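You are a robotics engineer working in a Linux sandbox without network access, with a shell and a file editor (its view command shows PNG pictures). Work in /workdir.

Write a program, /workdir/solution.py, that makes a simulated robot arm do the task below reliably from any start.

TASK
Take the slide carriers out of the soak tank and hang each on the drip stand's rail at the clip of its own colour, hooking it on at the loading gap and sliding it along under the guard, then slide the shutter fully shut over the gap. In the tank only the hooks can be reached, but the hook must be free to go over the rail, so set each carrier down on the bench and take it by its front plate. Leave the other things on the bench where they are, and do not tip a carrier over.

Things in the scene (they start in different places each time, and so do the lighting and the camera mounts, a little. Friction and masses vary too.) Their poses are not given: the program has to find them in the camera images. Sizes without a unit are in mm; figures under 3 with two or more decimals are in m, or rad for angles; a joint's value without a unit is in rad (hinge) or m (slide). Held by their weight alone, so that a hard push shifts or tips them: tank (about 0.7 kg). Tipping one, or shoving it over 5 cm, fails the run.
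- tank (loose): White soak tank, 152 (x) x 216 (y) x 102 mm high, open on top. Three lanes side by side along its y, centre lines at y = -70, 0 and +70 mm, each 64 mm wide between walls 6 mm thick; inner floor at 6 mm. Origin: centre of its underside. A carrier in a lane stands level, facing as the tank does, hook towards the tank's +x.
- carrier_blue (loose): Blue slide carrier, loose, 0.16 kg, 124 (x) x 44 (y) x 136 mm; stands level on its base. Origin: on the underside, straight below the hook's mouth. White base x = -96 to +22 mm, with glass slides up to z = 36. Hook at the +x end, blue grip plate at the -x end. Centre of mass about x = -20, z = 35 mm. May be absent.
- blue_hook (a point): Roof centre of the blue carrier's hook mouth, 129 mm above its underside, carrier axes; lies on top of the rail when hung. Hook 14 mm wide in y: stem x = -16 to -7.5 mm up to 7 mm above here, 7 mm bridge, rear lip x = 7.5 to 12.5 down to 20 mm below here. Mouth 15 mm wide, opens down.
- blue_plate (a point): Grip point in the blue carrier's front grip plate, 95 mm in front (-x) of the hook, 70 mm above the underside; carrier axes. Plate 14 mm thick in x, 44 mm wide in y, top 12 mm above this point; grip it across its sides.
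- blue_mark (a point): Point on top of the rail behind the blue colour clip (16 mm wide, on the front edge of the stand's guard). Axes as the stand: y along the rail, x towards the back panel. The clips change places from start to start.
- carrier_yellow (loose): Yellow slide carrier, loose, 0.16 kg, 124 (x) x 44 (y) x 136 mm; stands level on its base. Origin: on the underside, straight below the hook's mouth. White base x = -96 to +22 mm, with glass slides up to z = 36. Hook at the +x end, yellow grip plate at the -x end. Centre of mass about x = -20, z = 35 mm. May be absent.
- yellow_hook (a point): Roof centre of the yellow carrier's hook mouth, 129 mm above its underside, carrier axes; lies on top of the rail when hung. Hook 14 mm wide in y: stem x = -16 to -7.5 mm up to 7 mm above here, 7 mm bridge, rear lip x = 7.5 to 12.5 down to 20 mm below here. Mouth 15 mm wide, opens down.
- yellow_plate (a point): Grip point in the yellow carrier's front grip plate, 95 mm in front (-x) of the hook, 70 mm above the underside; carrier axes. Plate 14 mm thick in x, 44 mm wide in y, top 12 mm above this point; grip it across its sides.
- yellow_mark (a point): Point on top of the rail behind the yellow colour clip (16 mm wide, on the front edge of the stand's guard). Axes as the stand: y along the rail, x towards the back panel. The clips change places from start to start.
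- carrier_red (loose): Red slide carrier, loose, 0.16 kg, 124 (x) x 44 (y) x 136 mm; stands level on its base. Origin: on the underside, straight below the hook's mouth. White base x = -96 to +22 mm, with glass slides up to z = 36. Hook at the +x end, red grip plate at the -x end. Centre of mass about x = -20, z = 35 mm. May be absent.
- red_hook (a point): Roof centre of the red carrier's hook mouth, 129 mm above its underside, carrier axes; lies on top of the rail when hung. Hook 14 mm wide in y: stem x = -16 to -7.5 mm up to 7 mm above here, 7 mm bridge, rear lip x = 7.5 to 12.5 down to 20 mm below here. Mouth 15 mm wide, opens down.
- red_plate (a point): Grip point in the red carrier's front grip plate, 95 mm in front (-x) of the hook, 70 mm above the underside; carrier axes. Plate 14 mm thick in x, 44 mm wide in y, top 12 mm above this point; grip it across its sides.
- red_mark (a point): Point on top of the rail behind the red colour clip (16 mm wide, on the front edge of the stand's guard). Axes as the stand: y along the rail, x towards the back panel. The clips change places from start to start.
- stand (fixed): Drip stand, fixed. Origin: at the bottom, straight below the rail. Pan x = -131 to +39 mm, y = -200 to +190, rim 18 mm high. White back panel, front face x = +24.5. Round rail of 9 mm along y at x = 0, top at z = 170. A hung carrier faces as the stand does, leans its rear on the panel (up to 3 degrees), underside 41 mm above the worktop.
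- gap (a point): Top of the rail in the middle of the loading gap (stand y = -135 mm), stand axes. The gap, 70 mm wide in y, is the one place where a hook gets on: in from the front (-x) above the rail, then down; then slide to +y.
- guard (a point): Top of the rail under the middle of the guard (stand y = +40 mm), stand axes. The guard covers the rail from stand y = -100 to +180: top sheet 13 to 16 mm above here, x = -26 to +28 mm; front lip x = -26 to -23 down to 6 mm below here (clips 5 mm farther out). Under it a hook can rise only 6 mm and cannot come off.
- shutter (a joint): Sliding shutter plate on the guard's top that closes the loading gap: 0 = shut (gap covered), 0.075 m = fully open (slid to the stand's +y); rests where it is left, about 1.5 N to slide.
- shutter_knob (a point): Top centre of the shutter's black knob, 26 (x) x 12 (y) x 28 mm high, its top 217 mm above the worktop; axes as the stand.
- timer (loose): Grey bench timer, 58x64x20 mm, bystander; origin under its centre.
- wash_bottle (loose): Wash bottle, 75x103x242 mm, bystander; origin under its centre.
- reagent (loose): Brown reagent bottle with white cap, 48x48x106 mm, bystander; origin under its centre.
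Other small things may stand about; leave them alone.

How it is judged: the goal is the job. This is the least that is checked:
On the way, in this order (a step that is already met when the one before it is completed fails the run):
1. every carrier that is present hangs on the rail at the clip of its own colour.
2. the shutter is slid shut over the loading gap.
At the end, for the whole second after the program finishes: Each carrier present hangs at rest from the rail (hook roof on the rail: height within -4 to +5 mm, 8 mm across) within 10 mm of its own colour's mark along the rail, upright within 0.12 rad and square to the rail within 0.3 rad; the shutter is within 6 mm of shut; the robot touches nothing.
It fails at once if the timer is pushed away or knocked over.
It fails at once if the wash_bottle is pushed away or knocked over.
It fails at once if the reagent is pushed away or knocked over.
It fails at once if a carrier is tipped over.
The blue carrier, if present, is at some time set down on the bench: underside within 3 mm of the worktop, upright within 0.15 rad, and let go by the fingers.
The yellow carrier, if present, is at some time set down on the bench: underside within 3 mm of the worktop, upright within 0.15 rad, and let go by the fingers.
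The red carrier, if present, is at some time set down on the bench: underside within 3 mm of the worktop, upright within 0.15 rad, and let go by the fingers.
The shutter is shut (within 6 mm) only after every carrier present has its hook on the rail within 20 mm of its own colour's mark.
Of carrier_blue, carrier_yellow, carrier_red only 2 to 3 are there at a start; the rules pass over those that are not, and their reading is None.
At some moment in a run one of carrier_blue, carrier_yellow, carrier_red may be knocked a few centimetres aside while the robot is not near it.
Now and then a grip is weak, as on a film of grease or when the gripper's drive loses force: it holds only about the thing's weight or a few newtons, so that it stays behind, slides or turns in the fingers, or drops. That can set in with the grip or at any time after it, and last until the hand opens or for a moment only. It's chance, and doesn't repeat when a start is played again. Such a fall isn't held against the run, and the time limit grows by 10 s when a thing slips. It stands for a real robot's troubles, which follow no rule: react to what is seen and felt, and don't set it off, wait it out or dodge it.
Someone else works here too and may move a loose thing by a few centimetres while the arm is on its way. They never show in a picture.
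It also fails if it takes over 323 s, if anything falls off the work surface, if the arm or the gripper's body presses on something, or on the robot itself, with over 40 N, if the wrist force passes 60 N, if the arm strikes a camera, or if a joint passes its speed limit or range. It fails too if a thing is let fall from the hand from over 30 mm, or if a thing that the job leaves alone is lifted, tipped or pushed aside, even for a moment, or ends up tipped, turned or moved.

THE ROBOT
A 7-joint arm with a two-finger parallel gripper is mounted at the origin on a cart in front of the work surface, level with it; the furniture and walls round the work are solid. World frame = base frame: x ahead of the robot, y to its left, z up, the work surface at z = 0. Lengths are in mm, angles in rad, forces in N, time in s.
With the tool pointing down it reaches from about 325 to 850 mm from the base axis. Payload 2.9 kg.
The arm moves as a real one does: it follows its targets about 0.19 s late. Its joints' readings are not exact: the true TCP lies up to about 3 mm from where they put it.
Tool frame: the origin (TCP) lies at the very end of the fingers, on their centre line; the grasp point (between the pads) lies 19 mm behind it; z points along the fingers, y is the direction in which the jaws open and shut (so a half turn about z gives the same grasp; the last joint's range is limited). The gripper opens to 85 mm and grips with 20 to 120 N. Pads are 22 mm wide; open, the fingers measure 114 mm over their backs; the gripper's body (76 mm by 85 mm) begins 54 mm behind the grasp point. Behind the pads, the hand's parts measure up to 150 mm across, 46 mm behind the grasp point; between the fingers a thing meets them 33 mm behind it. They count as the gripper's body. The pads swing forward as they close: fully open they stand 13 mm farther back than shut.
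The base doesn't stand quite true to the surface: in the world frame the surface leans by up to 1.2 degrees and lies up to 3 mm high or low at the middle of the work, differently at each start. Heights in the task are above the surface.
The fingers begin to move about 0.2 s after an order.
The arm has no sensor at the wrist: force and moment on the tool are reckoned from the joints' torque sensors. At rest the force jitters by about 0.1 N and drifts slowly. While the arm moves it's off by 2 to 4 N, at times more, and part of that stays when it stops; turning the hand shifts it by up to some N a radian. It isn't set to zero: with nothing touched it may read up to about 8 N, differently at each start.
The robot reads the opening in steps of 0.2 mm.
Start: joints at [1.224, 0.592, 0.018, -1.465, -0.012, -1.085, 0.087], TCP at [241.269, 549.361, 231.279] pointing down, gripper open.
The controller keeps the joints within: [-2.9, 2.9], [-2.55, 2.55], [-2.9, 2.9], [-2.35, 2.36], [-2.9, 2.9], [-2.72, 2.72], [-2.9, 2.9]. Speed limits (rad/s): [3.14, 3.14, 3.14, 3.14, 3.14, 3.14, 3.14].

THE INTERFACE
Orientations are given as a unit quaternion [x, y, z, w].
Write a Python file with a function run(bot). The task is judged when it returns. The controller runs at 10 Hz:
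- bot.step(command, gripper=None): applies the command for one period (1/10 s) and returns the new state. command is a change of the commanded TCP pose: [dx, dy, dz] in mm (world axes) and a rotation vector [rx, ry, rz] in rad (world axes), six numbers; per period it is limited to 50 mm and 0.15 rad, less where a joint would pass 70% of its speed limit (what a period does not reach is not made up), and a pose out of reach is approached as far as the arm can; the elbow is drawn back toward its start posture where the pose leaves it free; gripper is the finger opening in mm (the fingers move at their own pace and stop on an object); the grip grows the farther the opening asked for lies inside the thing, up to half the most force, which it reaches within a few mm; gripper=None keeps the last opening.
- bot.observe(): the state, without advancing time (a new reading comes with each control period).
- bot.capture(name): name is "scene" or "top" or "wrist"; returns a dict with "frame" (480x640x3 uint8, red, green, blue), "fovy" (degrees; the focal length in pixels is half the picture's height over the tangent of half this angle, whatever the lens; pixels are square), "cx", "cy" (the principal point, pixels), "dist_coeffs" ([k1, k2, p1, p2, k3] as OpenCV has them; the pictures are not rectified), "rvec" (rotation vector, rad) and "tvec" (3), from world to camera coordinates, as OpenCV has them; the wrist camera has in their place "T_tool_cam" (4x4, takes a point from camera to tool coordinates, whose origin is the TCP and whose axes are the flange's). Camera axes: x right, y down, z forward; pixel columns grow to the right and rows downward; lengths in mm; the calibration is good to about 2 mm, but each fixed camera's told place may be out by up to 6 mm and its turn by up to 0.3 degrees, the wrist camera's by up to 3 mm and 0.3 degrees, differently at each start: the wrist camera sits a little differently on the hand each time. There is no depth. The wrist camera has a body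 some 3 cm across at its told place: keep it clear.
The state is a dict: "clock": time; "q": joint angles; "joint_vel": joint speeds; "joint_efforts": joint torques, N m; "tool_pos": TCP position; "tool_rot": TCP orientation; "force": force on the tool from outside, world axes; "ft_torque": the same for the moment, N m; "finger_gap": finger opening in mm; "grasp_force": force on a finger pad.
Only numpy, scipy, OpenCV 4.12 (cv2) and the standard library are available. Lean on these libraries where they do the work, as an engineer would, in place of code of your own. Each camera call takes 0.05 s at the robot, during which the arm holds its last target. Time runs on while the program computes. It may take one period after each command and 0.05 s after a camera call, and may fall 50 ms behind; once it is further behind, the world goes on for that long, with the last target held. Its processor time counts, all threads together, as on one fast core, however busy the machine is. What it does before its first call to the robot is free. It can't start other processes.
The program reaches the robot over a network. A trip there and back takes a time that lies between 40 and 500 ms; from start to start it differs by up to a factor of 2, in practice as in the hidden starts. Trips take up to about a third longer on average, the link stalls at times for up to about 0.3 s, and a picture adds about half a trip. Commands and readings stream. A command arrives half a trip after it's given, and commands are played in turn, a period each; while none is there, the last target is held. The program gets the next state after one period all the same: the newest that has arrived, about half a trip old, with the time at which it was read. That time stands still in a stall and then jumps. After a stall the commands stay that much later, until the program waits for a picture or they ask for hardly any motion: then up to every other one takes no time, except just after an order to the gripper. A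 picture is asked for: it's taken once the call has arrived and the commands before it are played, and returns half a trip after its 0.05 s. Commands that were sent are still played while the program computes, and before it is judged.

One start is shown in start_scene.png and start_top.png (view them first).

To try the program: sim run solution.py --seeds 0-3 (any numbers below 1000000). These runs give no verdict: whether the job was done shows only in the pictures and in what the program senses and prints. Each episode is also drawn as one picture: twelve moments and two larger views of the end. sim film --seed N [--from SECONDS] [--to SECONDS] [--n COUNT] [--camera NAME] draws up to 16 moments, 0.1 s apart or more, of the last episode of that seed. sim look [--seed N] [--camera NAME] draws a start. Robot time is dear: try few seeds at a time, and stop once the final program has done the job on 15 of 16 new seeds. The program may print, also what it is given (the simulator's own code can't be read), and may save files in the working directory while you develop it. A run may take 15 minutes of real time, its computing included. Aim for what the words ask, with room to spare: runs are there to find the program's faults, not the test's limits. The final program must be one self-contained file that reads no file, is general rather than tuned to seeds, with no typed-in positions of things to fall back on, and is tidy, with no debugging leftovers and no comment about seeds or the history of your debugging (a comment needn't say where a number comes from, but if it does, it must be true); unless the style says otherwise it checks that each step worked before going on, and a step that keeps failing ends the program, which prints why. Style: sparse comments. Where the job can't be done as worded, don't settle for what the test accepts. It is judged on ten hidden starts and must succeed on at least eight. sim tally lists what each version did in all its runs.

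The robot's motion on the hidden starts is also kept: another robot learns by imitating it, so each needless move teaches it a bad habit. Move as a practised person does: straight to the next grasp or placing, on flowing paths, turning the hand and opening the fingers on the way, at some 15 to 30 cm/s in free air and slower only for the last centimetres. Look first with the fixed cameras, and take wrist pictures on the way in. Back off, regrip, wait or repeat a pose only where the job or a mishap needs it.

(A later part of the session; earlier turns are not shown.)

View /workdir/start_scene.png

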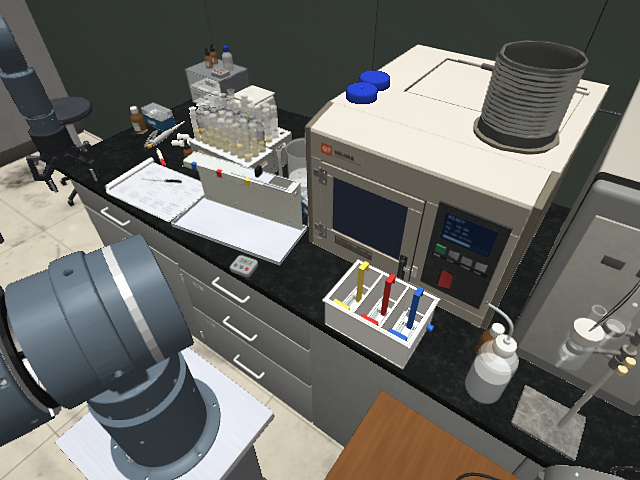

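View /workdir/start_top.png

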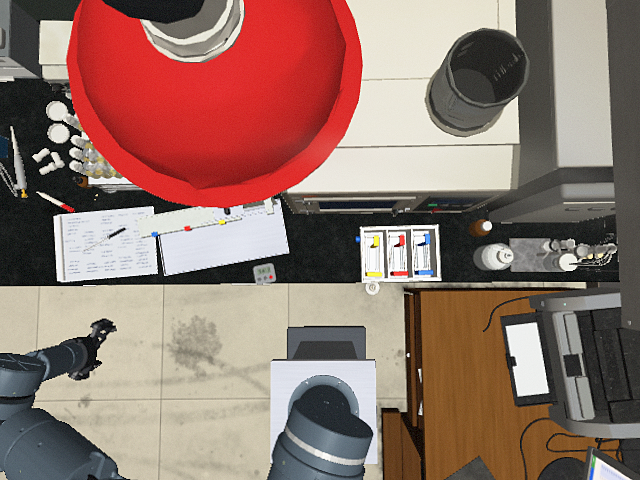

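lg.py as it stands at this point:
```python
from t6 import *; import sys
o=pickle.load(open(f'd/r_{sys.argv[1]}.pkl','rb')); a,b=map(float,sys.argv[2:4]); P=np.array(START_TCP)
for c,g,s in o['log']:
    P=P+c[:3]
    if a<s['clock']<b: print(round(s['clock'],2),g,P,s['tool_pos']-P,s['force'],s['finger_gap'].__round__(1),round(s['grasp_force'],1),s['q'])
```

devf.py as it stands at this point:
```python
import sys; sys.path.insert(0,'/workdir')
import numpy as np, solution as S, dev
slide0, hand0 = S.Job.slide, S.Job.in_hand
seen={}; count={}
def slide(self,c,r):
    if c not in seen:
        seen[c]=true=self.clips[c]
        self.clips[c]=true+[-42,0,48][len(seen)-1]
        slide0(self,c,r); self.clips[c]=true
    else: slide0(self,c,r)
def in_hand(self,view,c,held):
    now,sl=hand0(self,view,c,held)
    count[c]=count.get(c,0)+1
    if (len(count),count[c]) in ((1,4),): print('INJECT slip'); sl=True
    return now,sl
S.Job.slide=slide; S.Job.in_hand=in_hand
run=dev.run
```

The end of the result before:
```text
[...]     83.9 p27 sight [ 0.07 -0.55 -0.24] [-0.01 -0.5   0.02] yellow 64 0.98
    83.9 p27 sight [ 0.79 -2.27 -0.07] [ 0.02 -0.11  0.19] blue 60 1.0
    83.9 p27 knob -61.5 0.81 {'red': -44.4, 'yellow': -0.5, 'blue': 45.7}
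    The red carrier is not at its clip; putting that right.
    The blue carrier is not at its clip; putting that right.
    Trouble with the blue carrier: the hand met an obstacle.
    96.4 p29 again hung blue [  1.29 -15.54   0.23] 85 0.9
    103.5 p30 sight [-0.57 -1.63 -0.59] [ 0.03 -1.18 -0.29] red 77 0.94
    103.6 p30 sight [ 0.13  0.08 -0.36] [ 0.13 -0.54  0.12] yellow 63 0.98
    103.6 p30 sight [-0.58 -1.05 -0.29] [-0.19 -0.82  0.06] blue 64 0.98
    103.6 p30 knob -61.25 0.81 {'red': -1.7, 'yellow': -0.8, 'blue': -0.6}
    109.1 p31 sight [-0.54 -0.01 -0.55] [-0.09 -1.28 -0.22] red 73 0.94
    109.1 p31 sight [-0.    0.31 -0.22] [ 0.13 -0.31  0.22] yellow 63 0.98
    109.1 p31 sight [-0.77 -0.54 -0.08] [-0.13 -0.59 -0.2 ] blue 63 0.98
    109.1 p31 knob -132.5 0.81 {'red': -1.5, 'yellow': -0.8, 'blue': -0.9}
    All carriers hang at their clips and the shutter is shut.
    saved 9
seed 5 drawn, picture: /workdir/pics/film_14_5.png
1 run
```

```bash
cd /workdir && python3 lg.py 9 27.5 33 | cut -c1-95; echo; python3 lg.py 9 86 102 | cut -c1-95; echo; python3 lg.py 9 58.5 62 | cut -c1-95
```

```text
27.57 30 [569.7  174.87 119.19] [-5.07  0.09 15.95] [-1.58 -5.33  0.68] 30.0 0.0 [ 0.43  0.56 -
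27.66 30 [572.94 175.88 115.9 ] [-5.43  0.06 16.3 ] [-2.06 -5.51  0.73] 30.0 0.0 [ 0.43  0.57 -
27.76 30 [576.19 176.88 112.61] [-5.35  0.19 16.46] [-1.96 -5.64  0.33] 30.0 0.0 [ 0.42  0.59 -
27.85 30 [579.43 177.89 109.32] [-5.57  0.22 16.76] [-2.08 -5.95  0.04] 30.0 0.0 [ 0.41  0.6   
27.97 30 [582.58 178.87 106.12] [-4.88  0.52 16.04] [-1.99 -5.63  0.5 ] 30.0 0.0 [ 0.4   0.62  
28.07 30 [585.07 179.64 103.59] [-4.11  0.74 15.17] [-2.5  -5.56  0.47] 30.0 0.0 [ 0.4   0.63  
28.17 30 [586.3  180.02 102.35] [-2.13  1.25 13.01] [-2.54 -5.56 -0.23] 30.0 0.0 [ 0.39  0.65  
28.27 30 [586.56 180.1  102.09] [0.64 1.9  9.6 ] [-1.86 -5.39 -0.46] 30.0 0.0 [ 0.39  0.67  0.0
28.37 14 [586.56 180.1  102.09] [2.2  2.06 6.8 ] [-1.67 -5.18 -0.  ] 30.0 0.0 [ 0.39  0.68  0.0
28.47 14 [586.56 180.1  102.09] [1.53 1.38 3.29] [-1.34 -5.22  0.21] 30.0 0.0 [ 0.38  0.69  0.0
28.57 14 [586.56 180.1  102.09] [0.91 0.93 1.46] [-1.1  -4.81  0.66] 30.0 0.0 [ 0.38  0.7   0.0
28.67 14 [586.56 180.1  102.09] [0.88 0.65 1.07] [-1.14 -4.72  0.8 ] 20.4 0.0 [ 0.38  0.7   0.0
28.77 None [585.67 183.12 102.21] [ 1.7  -2.49  0.77] [-1.37 -4.35  1.1 ] 14.0 0.2 [ 0.38  0.7 
28.87 None [584.04 188.71 102.44] [ 3.23 -8.11  0.28] [-0.93 -4.77  1.13] 14.0 0.2 [ 0.38  0.7 
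28.95 None [581.78 196.44 102.75] [  5.44 -16.07  -0.33] [-1.22 -4.01  2.02] 14.0 1.0 [ 0.38  0
29.07 None [579.32 204.86 103.08] [  6.04 -22.31  -1.21] [-0.1  -8.07  2.74] 14.0 3.1 [ 0.39  0
29.17 None [576.56 214.33 103.46] [  5.7  -26.69  -1.49] [ 1.6  -8.37  2.65] 14.0 4.7 [ 0.41  0
29.27 None [573.14 226.04 103.93] [  7.15 -30.85  -1.43] [-0.61 -6.72 -2.24] 14.0 0.9 [ 0.44  0
29.37 None [569.21 239.48 104.47] [  9.16 -34.91  -1.64] [-2.6  -7.89  0.18] 14.0 1.7 [ 0.47  0
29.47 None [565.16 253.35 105.03] [ 10.72 -38.89  -1.69] [-1.23 -7.49 -1.89] 14.0 0.5 [ 0.5   0
29.56 None [561.11 267.22 105.58] [ 11.64 -42.35  -1.9 ] [-1.42 -7.93 -1.6 ] 14.0 0.5 [ 0.54  0
29.66 None [557.05 281.1  106.14] [ 11.9  -43.46  -2.04] [-1.66 -7.76 -1.69] 14.0 0.5 [ 0.58  0
29.75 None [553.   294.97 106.7 ] [ 12.3  -44.93  -2.17] [-2.56 -8.02 -1.58] 14.0 0.5 [ 0.63  0
29.87 None [548.95 308.85 107.25] [ 11.57 -42.78  -2.21] [-2.   -7.75 -1.63] 14.0 0.6 [ 0.68  0
29.97 None [544.89 322.72 107.81] [ 11.52 -42.84  -2.32] [-0.63 -7.9  -1.72] 14.0 0.6 [ 0.73  0
30.07 None [540.84 336.6  108.37] [ 11.45 -42.93  -2.45] [-0.4  -6.97 -1.42] 14.0 0.7 [ 0.78  0
30.17 None [536.79 350.47 108.92] [ 11.36 -43.03  -2.61] [ 0.22 -7.41 -2.37] 14.0 0.7 [ 0.84  0
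30.25 None [532.74 364.32 109.48] [ 11.93 -45.43  -2.86] [ 0.11 -6.61 -2.49] 14.0 0.8 [ 0.88  0
30.36 None [528.92 377.4  110.  ] [ 11.21 -43.62  -3.02] [ 0.25 -6.1  -2.64] 14.0 0.7 [ 0.94  0
30.46 None [525.82 388.04 110.43] [ 10.15 -40.51  -3.12] [ 0.77 -6.26 -2.17] 14.0 0.8 [ 0.99  0
30.56 None [523.68 395.36 110.72] [  8.17 -34.18  -3.11] [ 0.88 -6.3  -1.99] 14.0 0.8 [ 1.05  0
30.66 None [522.36 399.88 110.9 ] [  5.62 -25.71  -3.04] [ 0.32 -6.63 -1.58] 14.0 1.1 [ 1.1   0
30.77 None [521.73 402.03 110.99] [  2.76 -16.07  -2.9 ] [ 0.18 -5.87 -1.72] 14.0 1.5 [ 1.15  0
30.86 None [521.58 402.54 111.01] [ 0.72 -9.22 -2.77] [ 0.27 -6.65 -1.25] 14.0 1.7 [ 1.18  0.89
30.98 None [521.58 402.54 111.01] [-0.98 -3.64 -2.59] [ 0.34 -6.32 -3.1 ] 14.0 1.1 [ 1.2   0.9 
31.07 None [521.58 402.54 111.01] [-1.44 -2.26 -2.26] [ 0.16 -6.38 -3.3 ] 14.0 0.7 [ 1.22  0.91
31.16 30 [521.58 402.54 111.01] [-0.85 -1.43 -1.22] [-1.09 -6.52 -3.05] 14.0 0.6 [ 1.22  0.91 -
31.27 30 [521.58 402.54 111.01] [-0.26 -0.93 -0.33] [-1.6  -6.64 -2.81] 14.0 0.5 [ 1.23  0.92 -
31.35 30 [521.58 402.54 111.01] [ 0.04 -0.54  0.03] [-1.82 -6.61 -2.58] 14.0 0.5 [ 1.23  0.92 -
31.47 30 [521.58 402.54 111.01] [0.56 0.46 0.58] [-1.33 -6.   -2.3 ] 23.6 0.0 [ 1.24  0.92 -0.4
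31.57 None [519.97 402.04 112.64] [ 2.37  1.57 -0.92] [-1.46 -6.34 -2.1 ] 30.0 0.0 [ 1.24  0.93
31.66 None [516.77 401.05 115.88] [ 5.72  3.17 -4.  ] [-1.56 -6.48 -2.28] 30.0 0.0 [ 1.25  0.93
31.77 None [511.56 399.43 121.18] [10.36  4.82 -9.16] [-1.08 -6.1  -2.25] 30.0 0.0 [ 1.25  0.93
31.87 None [504.92 397.38 127.9 ] [ 14.79   5.16 -15.67] [-0.18 -4.71 -1.46] 30.0 0.0 [ 1.26  0
31.96 None [497.8  395.17 135.13] [ 17.59   3.12 -24.34] [ 0.77 -3.88 -1.23] 30.0 0.0 [ 1.27  0
32.07 None [490.64 392.95 142.38] [ 17.62  -0.1  -30.01] [-0.11 -5.24 -1.9 ] 30.0 0.0 [ 1.28  0
32.17 None [483.55 390.75 149.57] [ 19.01   0.72 -30.31] [ 0.01 -5.57 -1.69] 30.0 0.0 [ 1.29  0
32.26 None [476.85 388.04 156.37] [ 19.82   2.18 -30.  ] [ 0.63 -4.64 -2.16] 30.0 0.0 [ 1.3   0
32.37 None [471.17 382.95 162.11] [ 17.92   5.13 -27.71] [ 0.75 -5.21 -2.36] 30.0 0.0 [ 1.31  0
32.47 None [467.37 373.98 165.92] [ 14.74  11.87 -24.34] [ 0.38 -4.82 -1.38] 30.0 0.0 [ 1.31  0
32.57 None [465.8  361.74 167.44] [  9.83  21.02 -19.1 ] [ 0.98 -4.41 -0.98] 30.0 0.0 [ 1.31  0
32.67 34 [465.66 346.67 167.5 ] [  3.34  32.35 -13.21] [ 0.73 -5.15 -1.44] 30.0 0.0 [ 1.31  0.8
32.77 34 [465.93 327.84 167.13] [ 1.53 48.66 -5.08] [-0.88 -3.22 -2.64] 30.0 0.0 [ 1.31  0.78 -
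32.86 34 [466.25 305.15 166.68] [ 3.41 58.7   1.5 ] [ 1.37 -3.93 -0.49] 30.0 0.0 [ 1.29  0.76 -
32.96 34 [466.61 280.19 166.18] [-1.52 65.63  0.23] [ 0.85 -2.5  -0.72] 34.0 0.0 [ 1.26  0.73 -

86.04 30 [508.7  395.95 119.76] [-10.7   -2.45  10.11] [-0.85 -4.97  0.7 ] 30.0 0.0 [ 1.31  0.8
86.11 30 [511.94 396.95 116.47] [-11.75  -2.89  11.25] [-1.19 -5.11  0.71] 30.0 0.0 [ 1.31  0.9
86.24 30 [515.19 397.96 113.18] [-10.6   -2.71  10.24] [-0.99 -5.29  0.61] 30.0 0.0 [ 1.32  0.9
86.33 30 [518.33 398.93 109.99] [-10.74  -2.83  10.45] [-1.28 -5.29  0.89] 30.0 0.0 [ 1.32  0.9
86.44 30 [520.82 399.71 107.46] [-9.78 -2.78  9.35] [-1.09 -5.56  1.04] 30.0 0.0 [ 1.32  0.96 -
86.54 30 [522.04 400.08 106.22] [-7.97 -2.67  7.13] [-1.1  -5.42  0.49] 30.0 0.0 [ 1.32  0.98 -
86.64 30 [522.3  400.16 105.97] [-5.39 -2.78  4.01] [-1.48 -4.87  0.58] 30.0 0.0 [ 1.32  1.   -
86.74 14 [522.3  400.16 105.97] [-2.95 -3.52  1.42] [-1.52 -5.12 -0.13] 30.0 0.0 [ 1.32  1.01 -
86.84 14 [522.3  400.16 105.97] [-1.48 -4.12  0.4 ] [-2.04 -4.85 -0.4 ] 30.0 0.0 [ 1.32  1.02 -
86.94 14 [522.3  400.16 105.97] [-0.62 -4.53  1.02] [-1.9  -5.04 -0.94] 30.0 0.0 [ 1.32  1.02 -
87.05 14 [522.3  400.16 105.97] [-0.42 -2.73  1.03] [-0.58 -5.88 -0.58] 21.7 0.0 [ 1.32  1.02 -
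87.13 None [521.37 403.32 106.39] [-0.52 -3.13 -0.45] [ 0.24 -5.88  0.18] 14.0 0.1 [ 1.32  1.02
87.24 None [519.68 409.1  107.17] [ 1.16 -8.44 -2.  ] [-2.32 -6.91  2.96] 14.0 2.3 [ 1.32  1.02
87.35 None [517.31 417.21 108.27] [  3.98 -16.45  -3.69] [-1.87 -7.96 -0.91] 14.0 1.0 [ 1.32  1
87.44 None [514.68 426.21 109.49] [  8.15 -22.28  -3.44] [-1.33 -7.13 -2.28] 14.0 0.8 [ 1.32  1
87.48 None [512.29 434.38 110.59] [ 10.72 -29.12  -4.38] [-0.72 -9.   -0.07] 14.0 1.1 [ 1.32  1
87.63 None [510.7  439.81 111.32] [  8.41 -22.67  -1.34] [-1.26 -7.73 -2.08] 14.0 0.3 [ 1.34  1
87.74 None [510.01 442.18 111.64] [  6.74 -16.85  -0.14] [-0.49 -7.03 -1.46] 14.0 2.2 [ 1.37  1
87.84 None [509.85 442.71 111.72] [  4.96 -12.15  -0.11] [ 0.78 -8.53  0.84] 14.0 3.8 [ 1.38  1
87.94 None [509.85 442.71 111.72] [ 2.9  -6.15  0.03] [ 1.89 -8.01  1.58] 14.0 4.7 [ 1.4   1.05
88.04 None [509.85 442.71 111.72] [ 1.43 -2.13  0.13] [ 2.13 -8.29  2.58] 14.0 5.6 [ 1.41  1.06
88.13 30 [509.85 442.71 111.72] [ 0.75 -0.77  0.2 ] [ 2.54 -8.69  2.52] 14.0 5.9 [ 1.41  1.06 -
88.22 30 [509.85 442.71 111.72] [ 0.47 -0.49  0.26] [ 2.77 -8.9   2.11] 14.0 6.1 [ 1.41  1.06 -
88.33 30 [509.85 442.71 111.72] [ 0.33 -0.41  0.27] [ 2.76 -8.74  2.11] 14.0 5.9 [ 1.41  1.06 -
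88.45 30 [509.85 442.71 111.72] [-0.22 -0.47 -0.31] [-0.7  -6.87 -1.57] 16.5 0.0 [ 1.41  1.06 -
88.54 None [508.26 442.22 113.33] [ 0.4   0.26 -2.92] [-1.04 -5.88 -1.61] 29.2 0.0 [ 1.42  1.06
88.64 None [505.1  441.24 116.54] [ 3.62  1.01 -6.22] [-0.86 -5.93 -1.43] 30.0 0.0 [ 1.42  1.06
88.74 None [499.92 439.64 121.78] [  8.82   2.74 -11.34] [-0.78 -5.88 -1.52] 30.0 0.0 [ 1.42  1
88.84 None [493.34 437.59 128.46] [ 14.68   4.21 -18.94] [-0.21 -4.99 -1.31] 30.0 0.0 [ 1.42  1
88.93 None [486.26 435.4  135.64] [ 19.09   3.51 -27.9 ] [ 0.35 -5.01 -2.53] 30.0 0.0 [ 1.42  1
89.04 None [479.14 433.19 142.86] [ 21.62   5.83 -29.27] [ 0.32 -4.8  -3.02] 30.0 0.0 [ 1.42  1
89.14 None [472.1  431.01 150.  ] [ 22.59   6.77 -28.92] [ 0.69 -5.03 -2.66] 30.0 0.0 [ 1.42  1
89.23 None [465.62 428.45 156.69] [ 23.06   8.83 -27.97] [ 0.18 -3.77 -2.3 ] 30.0 0.0 [ 1.42  0
89.34 None [460.76 423.71 162.34] [ 22.28   9.83 -23.99] [ 1.12 -4.41 -2.22] 30.0 0.0 [ 1.41  0
89.44 None [458.81 415.21 166.07] [ 17.95  15.36 -19.92] [ 0.89 -4.26 -1.87] 30.0 0.0 [ 1.4   0
89.54 None [460.13 403.68 167.38] [  9.69  24.63 -14.57] [ 0.6  -4.41 -1.77] 30.0 0.0 [ 1.4   0
89.64 None [463.74 389.8  167.04] [ 0.54 34.75 -7.99] [ 0.07 -3.44 -1.46] 30.0 0.0 [ 1.38  0.84
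89.74 30 [468.77 372.55 166.12] [-7.25 46.96 -1.4 ] [-0.34 -3.79 -1.31] 30.0 0.0 [ 1.37  0.81 -
89.84 30 [474.58 352.67 165.04] [-11.56  63.05   4.88] [ 0.16 -1.43 -0.09] 30.0 0.0 [ 1.34  0.7
89.94 30 [480.14 333.64 164.  ] [-16.86  66.49   4.48] [ 0.15 -2.65 -0.03] 30.0 0.0 [ 1.31  0.7
90.04 30 [484.83 317.98 163.05] [-20.87  61.84   2.02] [ 0.04 -3.9  -0.05] 30.0 0.0 [ 1.28  0.7
90.14 30 [489.39 305.73 161.45] [-19.59  56.63   3.2 ] [ 0.32 -3.22 -0.39] 30.0 0.0 [ 1.23  0.7
90.24 30 [494.95 297.16 158.09] [-19.75  46.2    5.73] [-0.51 -2.76 -0.94] 30.0 0.0 [ 1.19  0.6
90.33 30 [500.81 293.29 153.41] [-21.3   35.51   9.95] [-0.76 -2.72 -0.5 ] 30.0 0.0 [ 1.15  0.6
90.43 30 [505.48 293.04 149.06] [-20.54  20.02  13.53] [-0.16 -2.52 -0.17] 30.0 0.0 [ 1.1   0.6
90.54 30 [509.06 293.97 145.47] [-18.28   7.43  15.16] [-0.85 -3.11  0.26] 30.0 0.0 [ 1.06  0.6
90.64 30 [512.38 295.   142.1 ] [-16.    -0.07  15.65] [-1.16 -3.86 -0.8 ] 30.0 0.0 [ 1.04  0.6
90.73 30 [515.7  296.03 138.73] [-13.36  -2.34  19.53] [-0.91 -4.03  0.14] 30.0 0.0 [ 1.03  0.6
90.85 30 [519.02 297.06 135.36] [-11.61  -3.34  19.21] [-0.91 -4.19  0.23] 30.0 0.0 [ 1.02  0.6
90.94 30 [522.35 298.09 131.99] [-11.8   -3.67  18.72] [-0.96 -5.04  0.87] 30.0 0.0 [ 1.02  0.6
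91.04 30 [525.67 299.12 128.62] [-11.72  -3.59  18.36] [-0.69 -4.91  0.5 ] 30.0 0.0 [ 1.02  0.6
91.14 30 [528.99 300.15 125.25] [-11.65  -3.37  18.27] [-1.52 -5.03  0.67] 30.0 0.0 [ 1.01  0.7
91.24 30 [532.31 301.18 121.88] [-11.59  -3.12  18.23] [-1.51 -5.4   0.25] 30.0 0.0 [ 1.01  0.7
91.34 30 [535.64 302.21 118.51] [-11.54  -2.88  18.18] [-2.06 -5.44  0.17] 30.0 0.0 [ 1.01  0.7
91.44 30 [538.96 303.24 115.14] [-11.49  -2.65  18.12] [-2.03 -4.65  0.22] 30.0 0.0 [ 1.    0.7
91.52 30 [542.28 304.27 111.77] [-12.28  -2.74  18.92] [-1.39 -4.71  0.37] 30.0 0.0 [ 1.    0.7
91.52 30 [545.51 305.27 108.5 ] [-15.51  -3.74  22.2 ] [-1.39 -4.71  0.37] 30.0 0.0 [ 1.    0.7
91.75 30 [548.09 306.07 105.88] [-10.18  -1.63  16.84] [-2.59 -5.28  0.8 ] 30.0 0.0 [ 0.99  0.7
91.83 30 [549.37 306.46 104.59] [-8.83 -1.13 15.18] [-1.88 -4.45  0.34] 30.0 0.0 [ 0.98  0.79 -
91.94 30 [549.63 306.55 104.32] [-5.9  -0.09 12.32] [-2.45 -4.7   0.46] 30.0 0.0 [ 0.98  0.8  -
92.04 14 [549.63 306.55 104.32] [-2.62  0.92  9.51] [-2.32 -4.84  0.34] 30.0 0.0 [ 0.97  0.81 -
92.14 14 [549.63 306.55 104.32] [-1.38  0.69  4.54] [-1.91 -4.3   0.55] 30.0 0.0 [ 0.97  0.83 -
92.24 14 [549.63 306.55 104.32] [-0.9   0.06  1.09] [-2.13 -4.62  0.01] 30.0 0.0 [ 0.96  0.84 -
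92.34 14 [549.63 306.55 104.32] [-0.33 -0.04  0.31] [-2.03 -4.78  0.2 ] 30.0 0.0 [ 0.96  0.84 -
92.44 None [550.37 304.03 104.56] [-0.73  2.61  0.14] [-2.18 -4.83  0.17] 17.9 0.0 [ 0.96  0.84
92.54 None [551.76 299.24 105.02] [-2.19  7.32 -0.74] [-2.54 -4.49  0.62] 14.0 0.2 [ 0.96  0.84
92.64 None [553.77 292.36 105.68] [-4.3  14.14 -1.86] [-2.18 -4.64  0.62] 14.0 0.1 [ 0.96  0.84
92.74 None [556.08 284.42 106.45] [-6.33 21.2  -3.07] [-5.34 -3.1   5.64] 14.0 3.3 [ 0.95  0.84
92.83 None [558.48 276.2  107.24] [-7.72 26.73 -4.13] [-9.08 -1.42 13.44] 14.0 7.1 [ 0.95  0.84
92.92 None [560.49 269.29 107.9 ] [-8.05 28.66 -5.41] [-9.23  0.23 15.93] 14.0 9.7 [ 0.93  0.84
93.05 None [551.69 298.25 103.76] [ 2.9  -9.36 -1.34] [-2.44 -0.69  5.28] 14.0 6.8 [ 0.91  0.83
93.13 30 [551.69 298.25 103.76] [  4.02 -16.65  -1.58] [-2.28 -1.15  2.68] 14.0 6.0 [ 0.88  0.8
93.24 30 [551.69 298.25 103.76] [  5.32 -25.87  -1.65] [-2.49 -3.6  -2.51] 14.0 0.3 [ 0.86  0.8
93.35 30 [551.69 298.25 103.76] [  3.13 -19.91  -0.42] [-0.31 -8.09 -2.85] 14.0 1.3 [ 0.87  0.8
93.44 30 [551.69 298.25 103.76] [ 1.25 -3.95  3.03] [-1.53 -3.22 -1.56] 14.0 1.5 [ 0.9   0.81 -
93.54 None [550.12 297.77 105.36] [2.87 1.2  2.04] [-0.98 -5.82 -0.02] 26.1 0.0 [ 0.91  0.82 -0
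93.63 None [546.98 296.79 108.54] [ 5.2   1.8  -2.61] [-0.67 -5.54  0.05] 30.0 0.0 [ 0.92  0.82
93.74 None [541.86 295.2  113.74] [ 9.82  2.9  -9.25] [-0.31 -5.28  0.56] 30.0 0.0 [ 0.92  0.82
93.84 None [535.31 293.18 120.37] [ 15.37   4.14 -16.97] [ 0.18 -4.99  1.2 ] 30.0 0.0 [ 0.92  0
93.94 None [528.27 290.99 127.52] [ 18.89   3.81 -27.35] [ 0.41 -4.32 -0.19] 30.0 0.0 [ 0.92  0
94.04 None [521.18 288.8  134.71] [ 22.08   4.29 -32.25] [ 0.28 -4.87 -0.88] 30.0 0.0 [ 0.93  0
94.13 None [514.09 286.6  141.89] [ 24.9    4.92 -34.18] [ 0.43 -4.64 -1.98] 30.0 0.0 [ 0.93  0
94.24 None [506.74 284.56 149.57] [ 25.9    4.85 -34.13] [ 0.58 -4.64 -1.94] 30.0 0.0 [ 0.94  0
94.34 None [498.89 283.33 158.68] [ 27.06   4.01 -35.83] [ 0.8  -5.22 -1.56] 30.0 0.0 [ 0.95  0
94.44 85 [491.   283.77 169.44] [ 28.02   1.86 -39.18] [ 1.45 -5.26 -1.66] 30.0 0.0 [ 0.97  0.7
94.55 85 [483.28 285.99 181.66] [ 27.81  -2.48 -43.4 ] [ 1.2  -4.78 -1.13] 30.0 0.0 [ 0.98  0.6
94.64 85 [474.92 289.38 195.85] [ 29.21  -7.44 -50.1 ] [ 1.31 -4.13 -1.07] 30.0 0.0 [ 0.99  0.6
94.74 85 [465.48 293.39 212.02] [ 30.96 -12.18 -56.68] [ 0.88 -4.79 -1.11] 30.0 0.0 [ 1.02  0.6
94.84 85 [455.7  297.54 228.79] [ 32.98 -15.52 -62.49] [ 0.96 -5.67 -1.54] 42.0 0.0 [ 1.05  0.6
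94.94 85 [446.61 301.41 244.39] [ 33.83 -17.04 -65.97] [ 1.24 -5.09 -2.42] 56.8 0.0 [ 1.1   0.6
95.04 85 [438.94 304.66 257.53] [ 32.51 -16.72 -65.4 ] [ 1.05 -4.77 -1.84] 71.2 0.0 [ 1.14  0.6
95.12 85 [432.98 307.19 267.76] [ 30.61 -15.59 -62.92] [ 1.88 -4.34 -2.33] 82.2 0.0 [ 1.18  0.6
95.24 85 [428.72 309.   275.06] [ 23.9  -11.97 -51.64] [ 0.99 -4.57 -1.3 ] 85.1 0.0 [ 1.22  0.6
95.34 85 [426.17 310.09 279.44] [ 17.8   -8.88 -41.02] [ 1.82 -5.17 -2.06] 85.1 0.0 [ 1.25  0.5
95.44 85 [425.1  310.54 281.27] [ 11.48  -5.99 -30.02] [ 2.84 -3.83 -1.59] 85.1 0.0 [ 1.26  0.5
95.54 85 [424.88 310.63 281.64] [  5.86  -3.65 -20.27] [ 2.2  -3.79 -1.99] 85.1 0.0 [ 1.27  0.5
95.65 None [424.88 310.63 281.64] [  2.46  -3.69 -11.69] [ 2.46 -3.56 -2.77] 85.1 0.0 [ 1.28  0
95.74 None [424.88 310.63 281.64] [ 1.76 -5.14 -6.14] [ 2.9  -4.78 -2.89] 85.1 0.0 [ 1.28  0.56
95.84 None [424.88 310.63 281.64] [-0.62 -1.21 -3.14] [ 2.77 -4.73 -2.16] 85.1 0.0 [ 1.28  0.55
96.47 None [426.19 310.02 279.45] [-0.83  1.32  2.81] [ 2.4  -3.53 -0.95] 85.1 0.0 [ 1.25  0.52
96.58 None [428.78 308.82 275.11] [-3.67  2.1   6.81] [ 2.69 -3.29 -0.62] 85.1 0.0 [ 1.25  0.52
96.68 None [433.1  306.8  267.86] [-9.22  2.24 12.12] [ 2.93 -3.22  0.06] 85.1 0.0 [ 1.25  0.52
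96.77 None [439.16 303.98 257.71] [-14.65   3.86  20.  ] [ 1.56 -4.48 -0.24] 85.1 0.0 [ 1.25  0
96.88 None [446.94 300.35 244.67] [-17.58   7.38  28.46] [ 1.14 -4.36  0.31] 85.1 0.0 [ 1.24  0
96.97 None [456.17 296.05 229.19] [-23.24   9.97  37.94] [ 0.54 -4.11  0.16] 85.1 0.0 [ 1.23  0
97.08 None [466.11 291.42 212.54] [-25.83  12.    44.39] [ 0.82 -3.55  1.26] 85.1 0.0 [ 1.21  0
97.18 30 [475.7  286.95 196.45] [-27.14  13.81  50.2 ] [ 0.78 -3.53  1.58] 85.1 0.0 [ 1.19  0.5
97.27 30 [484.2  283.13 182.33] [-27.77  14.75  53.16] [ 0.46 -3.52  2.2 ] 85.1 0.0 [ 1.16  0.5
97.38 30 [491.87 280.55 170.32] [-25.27  12.8   47.79] [-0.61 -3.31  1.94] 85.1 0.0 [ 1.12  0.5
97.47 30 [499.05 279.66 160.39] [-23.97   9.63  43.26] [ 0.08 -3.61  1.66] 76.2 0.0 [ 1.09  0.5
97.58 30 [504.98 280.15 153.22] [-19.65   4.85  34.52] [-0.34 -4.21  1.  ] 59.7 0.0 [ 1.04  0.5
97.68 30 [509.32 281.16 148.53] [-15.97   1.51  27.94] [-1.02 -4.78  1.25] 44.7 0.0 [ 1.01  0.5
97.78 30 [512.79 282.2  144.98] [-13.61  -0.5   23.13] [-2.43 -4.58  0.82] 30.5 0.0 [ 0.99  0.6
97.88 30 [516.09 283.22 141.63] [-11.36  -1.    19.95] [-1.77 -4.93  1.22] 30.0 0.0 [ 0.98  0.6
97.98 30 [519.39 284.25 138.29] [-10.31  -1.08  17.75] [-2.06 -5.18  1.11] 30.0 0.0 [ 0.98  0.6
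98.03 30 [522.7  285.27 134.94] [-12.01  -1.64  19.14] [-2.21 -5.35  0.69] 30.0 0.0 [ 0.98  0.6
98.03 30 [526.   286.29 131.59] [-15.31  -2.66  22.49] [-2.21 -5.35  0.69] 30.0 0.0 [ 0.98  0.6
98.28 30 [529.3  287.31 128.24] [-10.52  -0.95  16.42] [-1.78 -5.5   0.74] 30.0 0.0 [ 0.98  0.6
98.39 30 [532.6  288.34 124.89] [-13.18  -2.89  16.59] [-1.19 -4.87  0.64] 30.0 0.0 [ 0.98  0.6
98.47 30 [535.9  289.36 121.55] [-15.37  -3.72  19.01] [-1.41 -4.96  0.71] 30.0 0.0 [ 0.98  0.6
98.58 30 [539.2  290.38 118.2 ] [-15.93  -3.48  19.03] [-1.56 -5.23  0.87] 30.0 0.0 [ 0.98  0.7
98.68 30 [542.5  291.41 114.85] [-16.66  -4.42  17.72] [-1.2  -4.92  1.17] 30.0 0.0 [ 0.98  0.7
98.78 30 [545.8  292.43 111.5 ] [-17.    -4.78  16.93] [-1.79 -4.97  0.88] 30.0 0.0 [ 0.97  0.7
98.88 30 [549.01 293.42 108.25] [-17.2   -4.8   17.04] [-1.28 -5.51  0.71] 30.0 0.0 [ 0.97  0.7
98.97 30 [551.57 294.21 105.66] [-16.7   -4.59  16.61] [-1.93 -5.9   0.59] 30.0 0.0 [ 0.97  0.7
99.08 30 [552.83 294.61 104.38] [-14.36  -3.81  14.26] [-1.89 -6.    0.67] 30.0 0.0 [ 0.96  0.7
99.17 30 [553.1  294.69 104.11] [-11.3   -2.82  11.15] [-2.28 -5.27  0.16] 30.0 0.0 [ 0.96  0.7
99.28 14 [553.1  294.69 104.11] [-8.02 -1.78  7.77] [-2.02 -5.58  0.43] 30.0 0.0 [ 0.95  0.8  -
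99.38 14 [553.1  294.69 104.11] [-4.77 -0.81  4.12] [-1.66 -6.01  0.89] 30.0 0.0 [ 0.94  0.82 -
99.48 14 [553.1  294.69 104.11] [-2.56 -0.46  1.28] [-1.69 -5.79  0.67] 30.0 0.0 [ 0.94  0.83 -
99.58 14 [553.1  294.69 104.11] [-1.23 -0.38 -0.17] [-1.42 -5.6   0.28] 30.0 0.0 [ 0.93  0.83 -
99.68 None [553.96 291.74 104.52] [-1.25  2.78 -0.53] [-1.49 -5.39  0.37] 30.0 0.0 [ 0.93  0.83
99.78 None [555.55 286.28 105.27] [-2.73  8.14 -1.86] [-1.35 -5.12  0.34] 21.7 0.0 [ 0.93  0.83
99.88 None [557.8  278.54 106.34] [-5.05 15.75 -3.45] [-0.93 -4.98  1.16] 14.0 0.2 [ 0.92  0.83
99.97 None [560.06 270.78 107.41] [-7.32 23.43 -5.07] [-1.04 -4.42  1.96] 14.0 0.7 [ 0.92  0.83
100.08 None [561.62 265.43 108.15] [-8.74 28.3  -6.54] [-2.2  -2.95  5.02] 14.0 2.3 [ 0.92  0.8
100.19 None [562.29 263.1  108.48] [-8.72 26.13 -7.04] [-0.02 -2.87  2.13] 14.0 2.9 [ 0.91  0.8
100.28 None [562.44 262.61 108.54] [-8.63 20.91 -7.01] [-0.87 -3.37 -3.5 ] 14.0 1.2 [ 0.89  0.8
100.38 None [562.44 262.61 108.54] [-5.88 14.72 -4.37] [-2.2  -3.64 -2.42] 14.0 0.5 [ 0.87  0.8
100.47 None [562.44 262.61 108.54] [-3.11  8.56 -1.99] [-2.   -3.59 -1.67] 14.0 0.8 [ 0.85  0.8
100.58 30 [562.44 262.61 108.54] [-1.12  3.5  -0.44] [-2.09 -3.55 -1.42] 14.0 0.5 [ 0.83  0.8  
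100.69 30 [562.44 262.61 108.54] [-0.16  0.76  0.1 ] [-2.3  -3.45 -1.26] 14.0 0.5 [ 0.82  0.8  
100.78 30 [562.44 262.61 108.54] [0.   0.33 0.09] [-2.99 -3.19 -0.21] 14.0 0.6 [ 0.82  0.79 -0.
100.88 30 [562.44 262.61 108.54] [0.03 0.36 0.05] [-2.95 -3.36  0.35] 14.0 0.5 [ 0.82  0.79 -0.
100.97 None [560.92 262.14 110.08] [ 1.55  0.85 -1.5 ] [-2.74 -3.79  0.23] 14.0 0.4 [ 0.81  0.7
101.08 None [557.9  261.2  113.14] [ 4.57  1.99 -4.58] [-2.37 -3.78 -0.41] 21.1 0.0 [ 0.81  0.7
101.17 None [552.95 259.67 118.17] [ 9.55  3.77 -9.54] [-2.26 -4.09 -0.47] 30.0 0.0 [ 0.81  0.7
101.28 None [546.58 257.69 124.62] [ 15.98   5.96 -15.91] [-2.15 -4.32 -0.62] 30.0 0.0 [ 0.81  
101.29 None [539.68 255.56 131.62] [ 22.89   8.11 -22.9 ] [-2.09 -4.31 -0.62] 30.0 0.0 [ 0.81  
101.48 None [532.73 253.4  138.67] [ 29.06  10.32 -27.26] [-0.88 -4.79 -1.06] 30.0 0.0 [ 0.81  
101.57 None [525.78 251.25 145.72] [ 30.65  10.62 -35.18] [-0.26 -5.47 -0.68] 30.0 0.0 [ 0.81  
101.68 None [518.53 249.27 153.14] [ 30.93   6.76 -39.28] [-0.33 -5.39 -1.36] 30.0 0.0 [ 0.81  
101.78 None [510.28 248.38 161.97] [ 33.67   4.52 -41.91] [-0.54 -4.86 -1.62] 30.0 0.0 [ 0.82  
101.88 None [500.82 249.92 172.77] [ 37.11   1.07 -45.42] [-0.18 -5.36 -1.96] 30.0 0.0 [ 0.82  
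101.98 None [490.46 254.26 185.33] [ 40.76  -4.98 -50.7 ] [ 0.13 -5.22 -2.15] 30.0 0.0 [ 0.83  

58.52 None [ 488.71 -234.95  135.66] [-10.04   2.09  15.92] [ 1.04 -5.11  0.26] 34.0 0.0 [-0.65
58.62 None [ 491.52 -235.04  129.72] [-10.55   2.79  17.34] [ 0.27 -4.59  0.85] 34.0 0.0 [-0.65
58.73 None [ 494.22 -235.14  123.97] [-9.09  1.53 16.63] [ 0.14 -4.95  0.42] 34.0 0.0 [-0.64  0
58.82 None [ 496.91 -235.24  118.23] [-9.9   0.34 16.35] [ 0.12 -4.59  1.31] 34.0 0.0 [-0.64  0
58.92 None [ 499.5  -235.33  112.71] [-10.64  -1.86  15.57] [-0.05 -4.65  1.51] 34.0 0.0 [-0.64
59.02 None [ 501.52 -235.4   108.42] [-9.03 -0.94 14.88] [ 0.45 -5.16  1.02] 34.0 0.0 [-0.64  0
59.12 None [ 502.48 -235.44  106.36] [-5.99  0.19 11.35] [-0.11 -5.05  1.33] 34.0 0.0 [-0.64  0
59.23 None [ 502.68 -235.45  105.93] [-3.07  0.96  6.43] [ 0.72 -4.79  1.45] 34.0 0.0 [-0.64  0
59.33 0 [ 502.68 -235.45  105.93] [-1.19  1.57  2.56] [ 0.38 -4.73  1.06] 34.0 0.0 [-0.64  0.51
59.42 0 [ 502.68 -235.45  105.93] [-0.27  1.74  0.77] [ 0.35 -4.93  1.1 ] 34.0 0.0 [-0.64  0.52
59.52 0 [ 502.43 -235.44  106.47] [ 0.61  1.54 -0.17] [ 0.06 -4.66  1.05] 34.0 0.0 [-0.64  0.52
59.62 0 [ 502.43 -235.44  106.47] [ 0.96  1.34 -0.03] [-0.   -4.6   0.89] 26.9 0.0 [-0.64  0.52
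59.73 0 [ 502.43 -235.44  106.47] [1.18 1.15 0.1 ] [ 0.85 -5.86 -0.4 ] 13.1 60.9 [-0.64  0.52  
59.83 None [ 502.46 -235.47  109.67] [ 1.21  1.45 -3.15] [-0.34 -4.19  1.09] 13.1 59.7 [-0.64  
59.92 None [ 502.51 -235.52  116.02] [ 1.18  1.58 -9.53] [-0.1  -3.95 -0.36] 13.1 59.6 [-0.64  
60.02 None [ 502.61 -235.62  126.61] [  1.35   1.17 -19.92] [-0.26 -3.87 -1.45] 13.6 23.2 [-0.6
60.12 None [ 502.74 -235.75  141.34] [  1.1   -1.52 -33.77] [ 1.94 -3.33 -1.57] 13.6 22.3 [-0.6
60.23 None [ 502.9  -235.92  159.25] [ -3.26  -1.43 -48.71] [ 0.94 -4.13 -3.76] 13.6 21.4 [-0.6
60.31 None [ 503.06 -236.09  178.34] [ -3.08  -0.85 -59.66] [-0.12 -4.73 -2.98] 13.6 18.4 [-0.6
60.42 None [ 503.23 -236.21  196.47] [ -0.94  -0.95 -60.4 ] [ 0.45 -4.28 -3.03] 13.2 11.9 [-0.5
60.52 None [ 503.5  -235.38  212.38] [ -0.27  -1.94 -57.41] [ 0.07 -4.34 -2.58] 0.4 0.0 [-0.57 
60.62 34 [ 503.5  -235.38  212.38] [  0.17  -1.95 -39.08] [ 0.17 -4.68 -2.96] 0.0 0.0 [-0.54  0
60.71 34 [ 503.5  -235.38  212.38] [  0.52  -1.9  -23.89] [ 1.07 -4.62 -3.27] 0.0 0.0 [-0.52  0
60.82 34 [ 503.5  -235.38  212.38] [ 1.49 -1.79 -6.91] [ 1.25 -5.04 -1.29] 0.0 0.0 [-0.5   0.37
60.93 34 [ 503.5  -235.38  212.38] [ 1.04 -0.99 -0.8 ] [ 0.96 -5.03 -1.49] 8.4 0.0 [-0.5   0.36
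61.02 None [ 502.13 -235.33  215.29] [ 1.36 -0.16 -3.96] [ 1.14 -5.19 -1.52] 22.1 0.0 [-0.49  0
61.12 None [ 499.41 -235.24  221.07] [ 4.01 -0.28 -9.07] [ 1.28 -5.19 -1.23] 33.8 0.0 [-0.49  0
61.23 None [ 494.88 -235.08  230.71] [  8.14  -0.35 -18.46] [ 1.38 -5.25 -1.1 ] 34.0 0.0 [-0.49
61.31 None [ 488.49 -234.89  243.43] [ 13.22  -0.02 -30.87] [ 2.12 -5.04 -1.81] 34.0 0.0 [-0.49
61.41 None [ 479.91 -234.75  256.75] [ 19.32  -0.13 -39.82] [ 1.7  -4.65 -2.01] 34.0 0.0 [-0.48
61.52 None [ 468.78 -234.79  267.65] [ 26.21  -0.13 -39.9 ] [ 1.88 -4.62 -2.86] 34.0 0.0 [-0.48
61.62 None [ 455.66 -235.04  274.39] [ 33.8    0.06 -34.01] [ 1.62 -4.86 -1.76] 34.0 0.0 [-0.47
61.73 85 [ 441.11 -235.46  277.45] [ 40.71   0.41 -23.75] [ 1.45 -4.5  -2.15] 34.0 0.0 [-0.47  
61.83 85 [ 425.3  -235.99  278.78] [ 46.45   0.82 -13.56] [ 1.61 -4.78 -1.33] 34.0 0.0 [-0.46  
61.92 85 [ 409.9  -236.51  279.76] [49.64  1.1  -6.33] [ 2.72 -4.55 -0.77] 34.0 0.0 [-0.46  0.2
```

```bash
cd /workdir && cat > devf.py <<'E'
import sys; sys.path.insert(0,'/workdir')
import numpy as np, solution as S, dev
hand0, send0, close0 = S.Job.in_hand, S.Arm.send, S.Arm.close
count={}; pend=[]
PLAN={(1,2):(6,43.85),(2,3):(1,43.85),(3,3):(9,43.85)}
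def in_hand(self,view,c,held):
    r=hand0(self,view,c,held)
    count[c]=count.get(c,0)+1
    if (len(count),count[c]) in PLAN: pend[:]=PLAN[len(count),count[c]]
    return r
def send(self,T,opening=None):
    if pend:
        pend[0]-=1
        if pend[0]<=0: opening=pend[1]; pend.clear(); print('INJECT weak',round(self.state['clock'],1))
    send0(self,T,opening)
S.Job.in_hand=in_hand; S.Arm.send=send
run=dev.run
E
sim run devf.py --seeds 4
```

```text
seed 4: ran (98.38 s, 0.64 s of it while the program computed)
  peaks (forces smoothed over 0.04 s; joint_speed as a share of its limit): {'wrist_N': 19.65, 'joint_speed': 0.38}
  printed:
    0.5 p1 tank blue 0.52
    0.5 p1 tank yellow 0.2
    0.6 p1 tank red 0.3
    5.6 p3 stand [574.07 319.33  -0.95] [-0.17  0.77 13.69] 801 0.95 {'blue': 143.6, 'yellow': 43.0, 'red': -50.4} [ 0.02 -0.05  0.26]
    5.6 p3 spot [533.6  -14.81   1.07] [-0.26  0.74  0.  ]
    8.9 p4 sight [ 2.52 -2.17 -0.  ] [-0.    0.   -0.81] blue 99 0.91
    14.5 p5 hand [ 0.48  1.9  -2.26] [ 0.19  0.06 -0.91] blue 90 0.93 2.34 [0. 0. 0.] 58.58
    17.6 p6 sight [-0.47 -0.09  0.  ] [-0.    0.   -0.25] blue 132 0.83
    20.0 p7 hand [ 0.2   0.4  -0.23] [0.17 0.36 0.36] blue 162 0.96 1.04 [0. 0. 0.] 61.04
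    INJECT weak 20.5
    22.0 p8 hand [-0.05  0.13 -0.43] [ 0.12  0.6  -0.03] blue 163 0.96 1.36 [0. 0. 0.] 8.15
    Trouble with the blue carrier: it did not stay square in the fingers.
    25.9 p9 sight [-0.15  0.1   0.  ] [-0.   -0.    0.15] blue 137 0.88
    28.4 p10 hand [-0.03  0.44 -0.12] [0.2  0.42 0.19] blue 166 0.98 0.93 [0. 0. 0.] 61.07
    30.4 p11 hand [-0.03  0.18 -0.1 ] [ 0.14  0.53 -0.01] blue 166 0.97 1.15 [0. 0. 0.] 61.14
    32.3 p12 hand [-0.04  0.2   0.03] [0.15 0.49 0.06] blue 166 0.97 1.08 [-0.14 -0.1   1.21] 61.17
    32.3 p12 seated [  -0.11 -134.91    2.34] True
    39.6 p13 sight [ 2.52 -1.82  0.  ] [-0.   -0.   -0.09] yellow 96 0.9
    44.5 p14 hand [4.11 2.33 0.78] [ 0.48 -1.94  0.01] yellow 86 0.89 4.83 [0. 0. 0.] 27.15
    47.6 p15 sight [-0.85 -0.02  0.  ] [-0.   -0.    0.34] yellow 155 0.97
    50.0 p16 hand [ 0.12  0.49 -0.48] [0.18 0.24 0.13] yellow 164 0.96 0.81 [0. 0. 0.] 61.09
    52.0 p17 hand [ 0.12  0.22 -0.15] [ 0.16  0.39 -0.  ] yellow 161 0.95 1.02 [0. 0. 0.] 61.16
    INJECT weak 52.0
    53.9 p18 hand [-1.45  0.26 -2.12] [0.06 1.53 0.1 ] yellow 164 0.95 2.95 [0.57 0.93 1.74] 8.03
    53.9 p18 seated [  -0.02 -134.74    2.42] False
    Trouble with the yellow carrier: it is on the rail, but was not held square.
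    56.7 p20 again hung yellow [   1.86 -127.97    0.29] 86 0.86
    66.7 p21 sight [ 1.04 -3.96  0.  ] [-0.    0.   -0.26] red 101 0.92
    71.9 p22 hand [ 1.35  1.82 -1.6 ] [ 0.26  0.12 -0.67] red 91 0.93 2.28 [0. 0. 0.] 58.43
    75.1 p23 sight [ 0.34  0.38 -0.  ] [ 0.   -0.    0.05] red 130 0.83
    77.5 p24 hand [ 0.63  0.53 -0.45] [0.2  0.37 0.24] red 161 0.95 1.53 [0. 0. 0.] 61.1
    79.5 p25 hand [ 0.67  0.12 -0.85] [ 0.13  0.37 -0.02] red 162 0.95 1.72 [0. 0. 0.] 61.18
    INJECT weak 80.3
    81.4 p26 hand [ 0.62  0.14 -0.54] [ 0.18  0.22 -0.13] red 165 0.96 1.24 [-0.86  1.07  0.51] 8.35
    81.4 p26 seated [   0.03 -135.02    2.47] False
    Trouble with the red carrier: it is on the rail, but was not held square.
    84.1 p28 again hung red [   0.05 -136.55    0.18] 93 0.94
    91.6 p29 sight [-0.22  2.62 -0.39] [ 0.32 -0.2  -0.57] blue 76 0.93
    91.7 p29 sight [ 0.47 -1.15 -0.3 ] [ 0.03 -0.47  0.06] yellow 61 0.95
    91.7 p29 sight [-0.87 -3.05 -0.27] [-0.18 -0.96 -0.11] red 64 0.98
    91.7 p29 knob -64.5 0.23 {'blue': 1.9, 'yellow': -1.2, 'red': -2.6}
    97.0 p30 sight [-0.2   0.85 -0.44] [ 0.27 -0.12 -0.51] blue 77 0.94
    97.0 p30 sight [ 0.47  0.11 -0.32] [ 0.09 -0.43 -0.03] yellow 64 0.98
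    97.0 p30 sight [-1.09 -0.59 -0.1 ] [-0.12 -0.66 -0.28] red 64 1.0
    97.0 p30 knob -132.5 0.23 {'blue': 2.2, 'yellow': -1.3, 'red': -2.9}
    All carriers hang at their clips and the shutter is shut.
    saved 10
seed 4 drawn, picture: /workdir/pics/film_15_4.png
1 run
```

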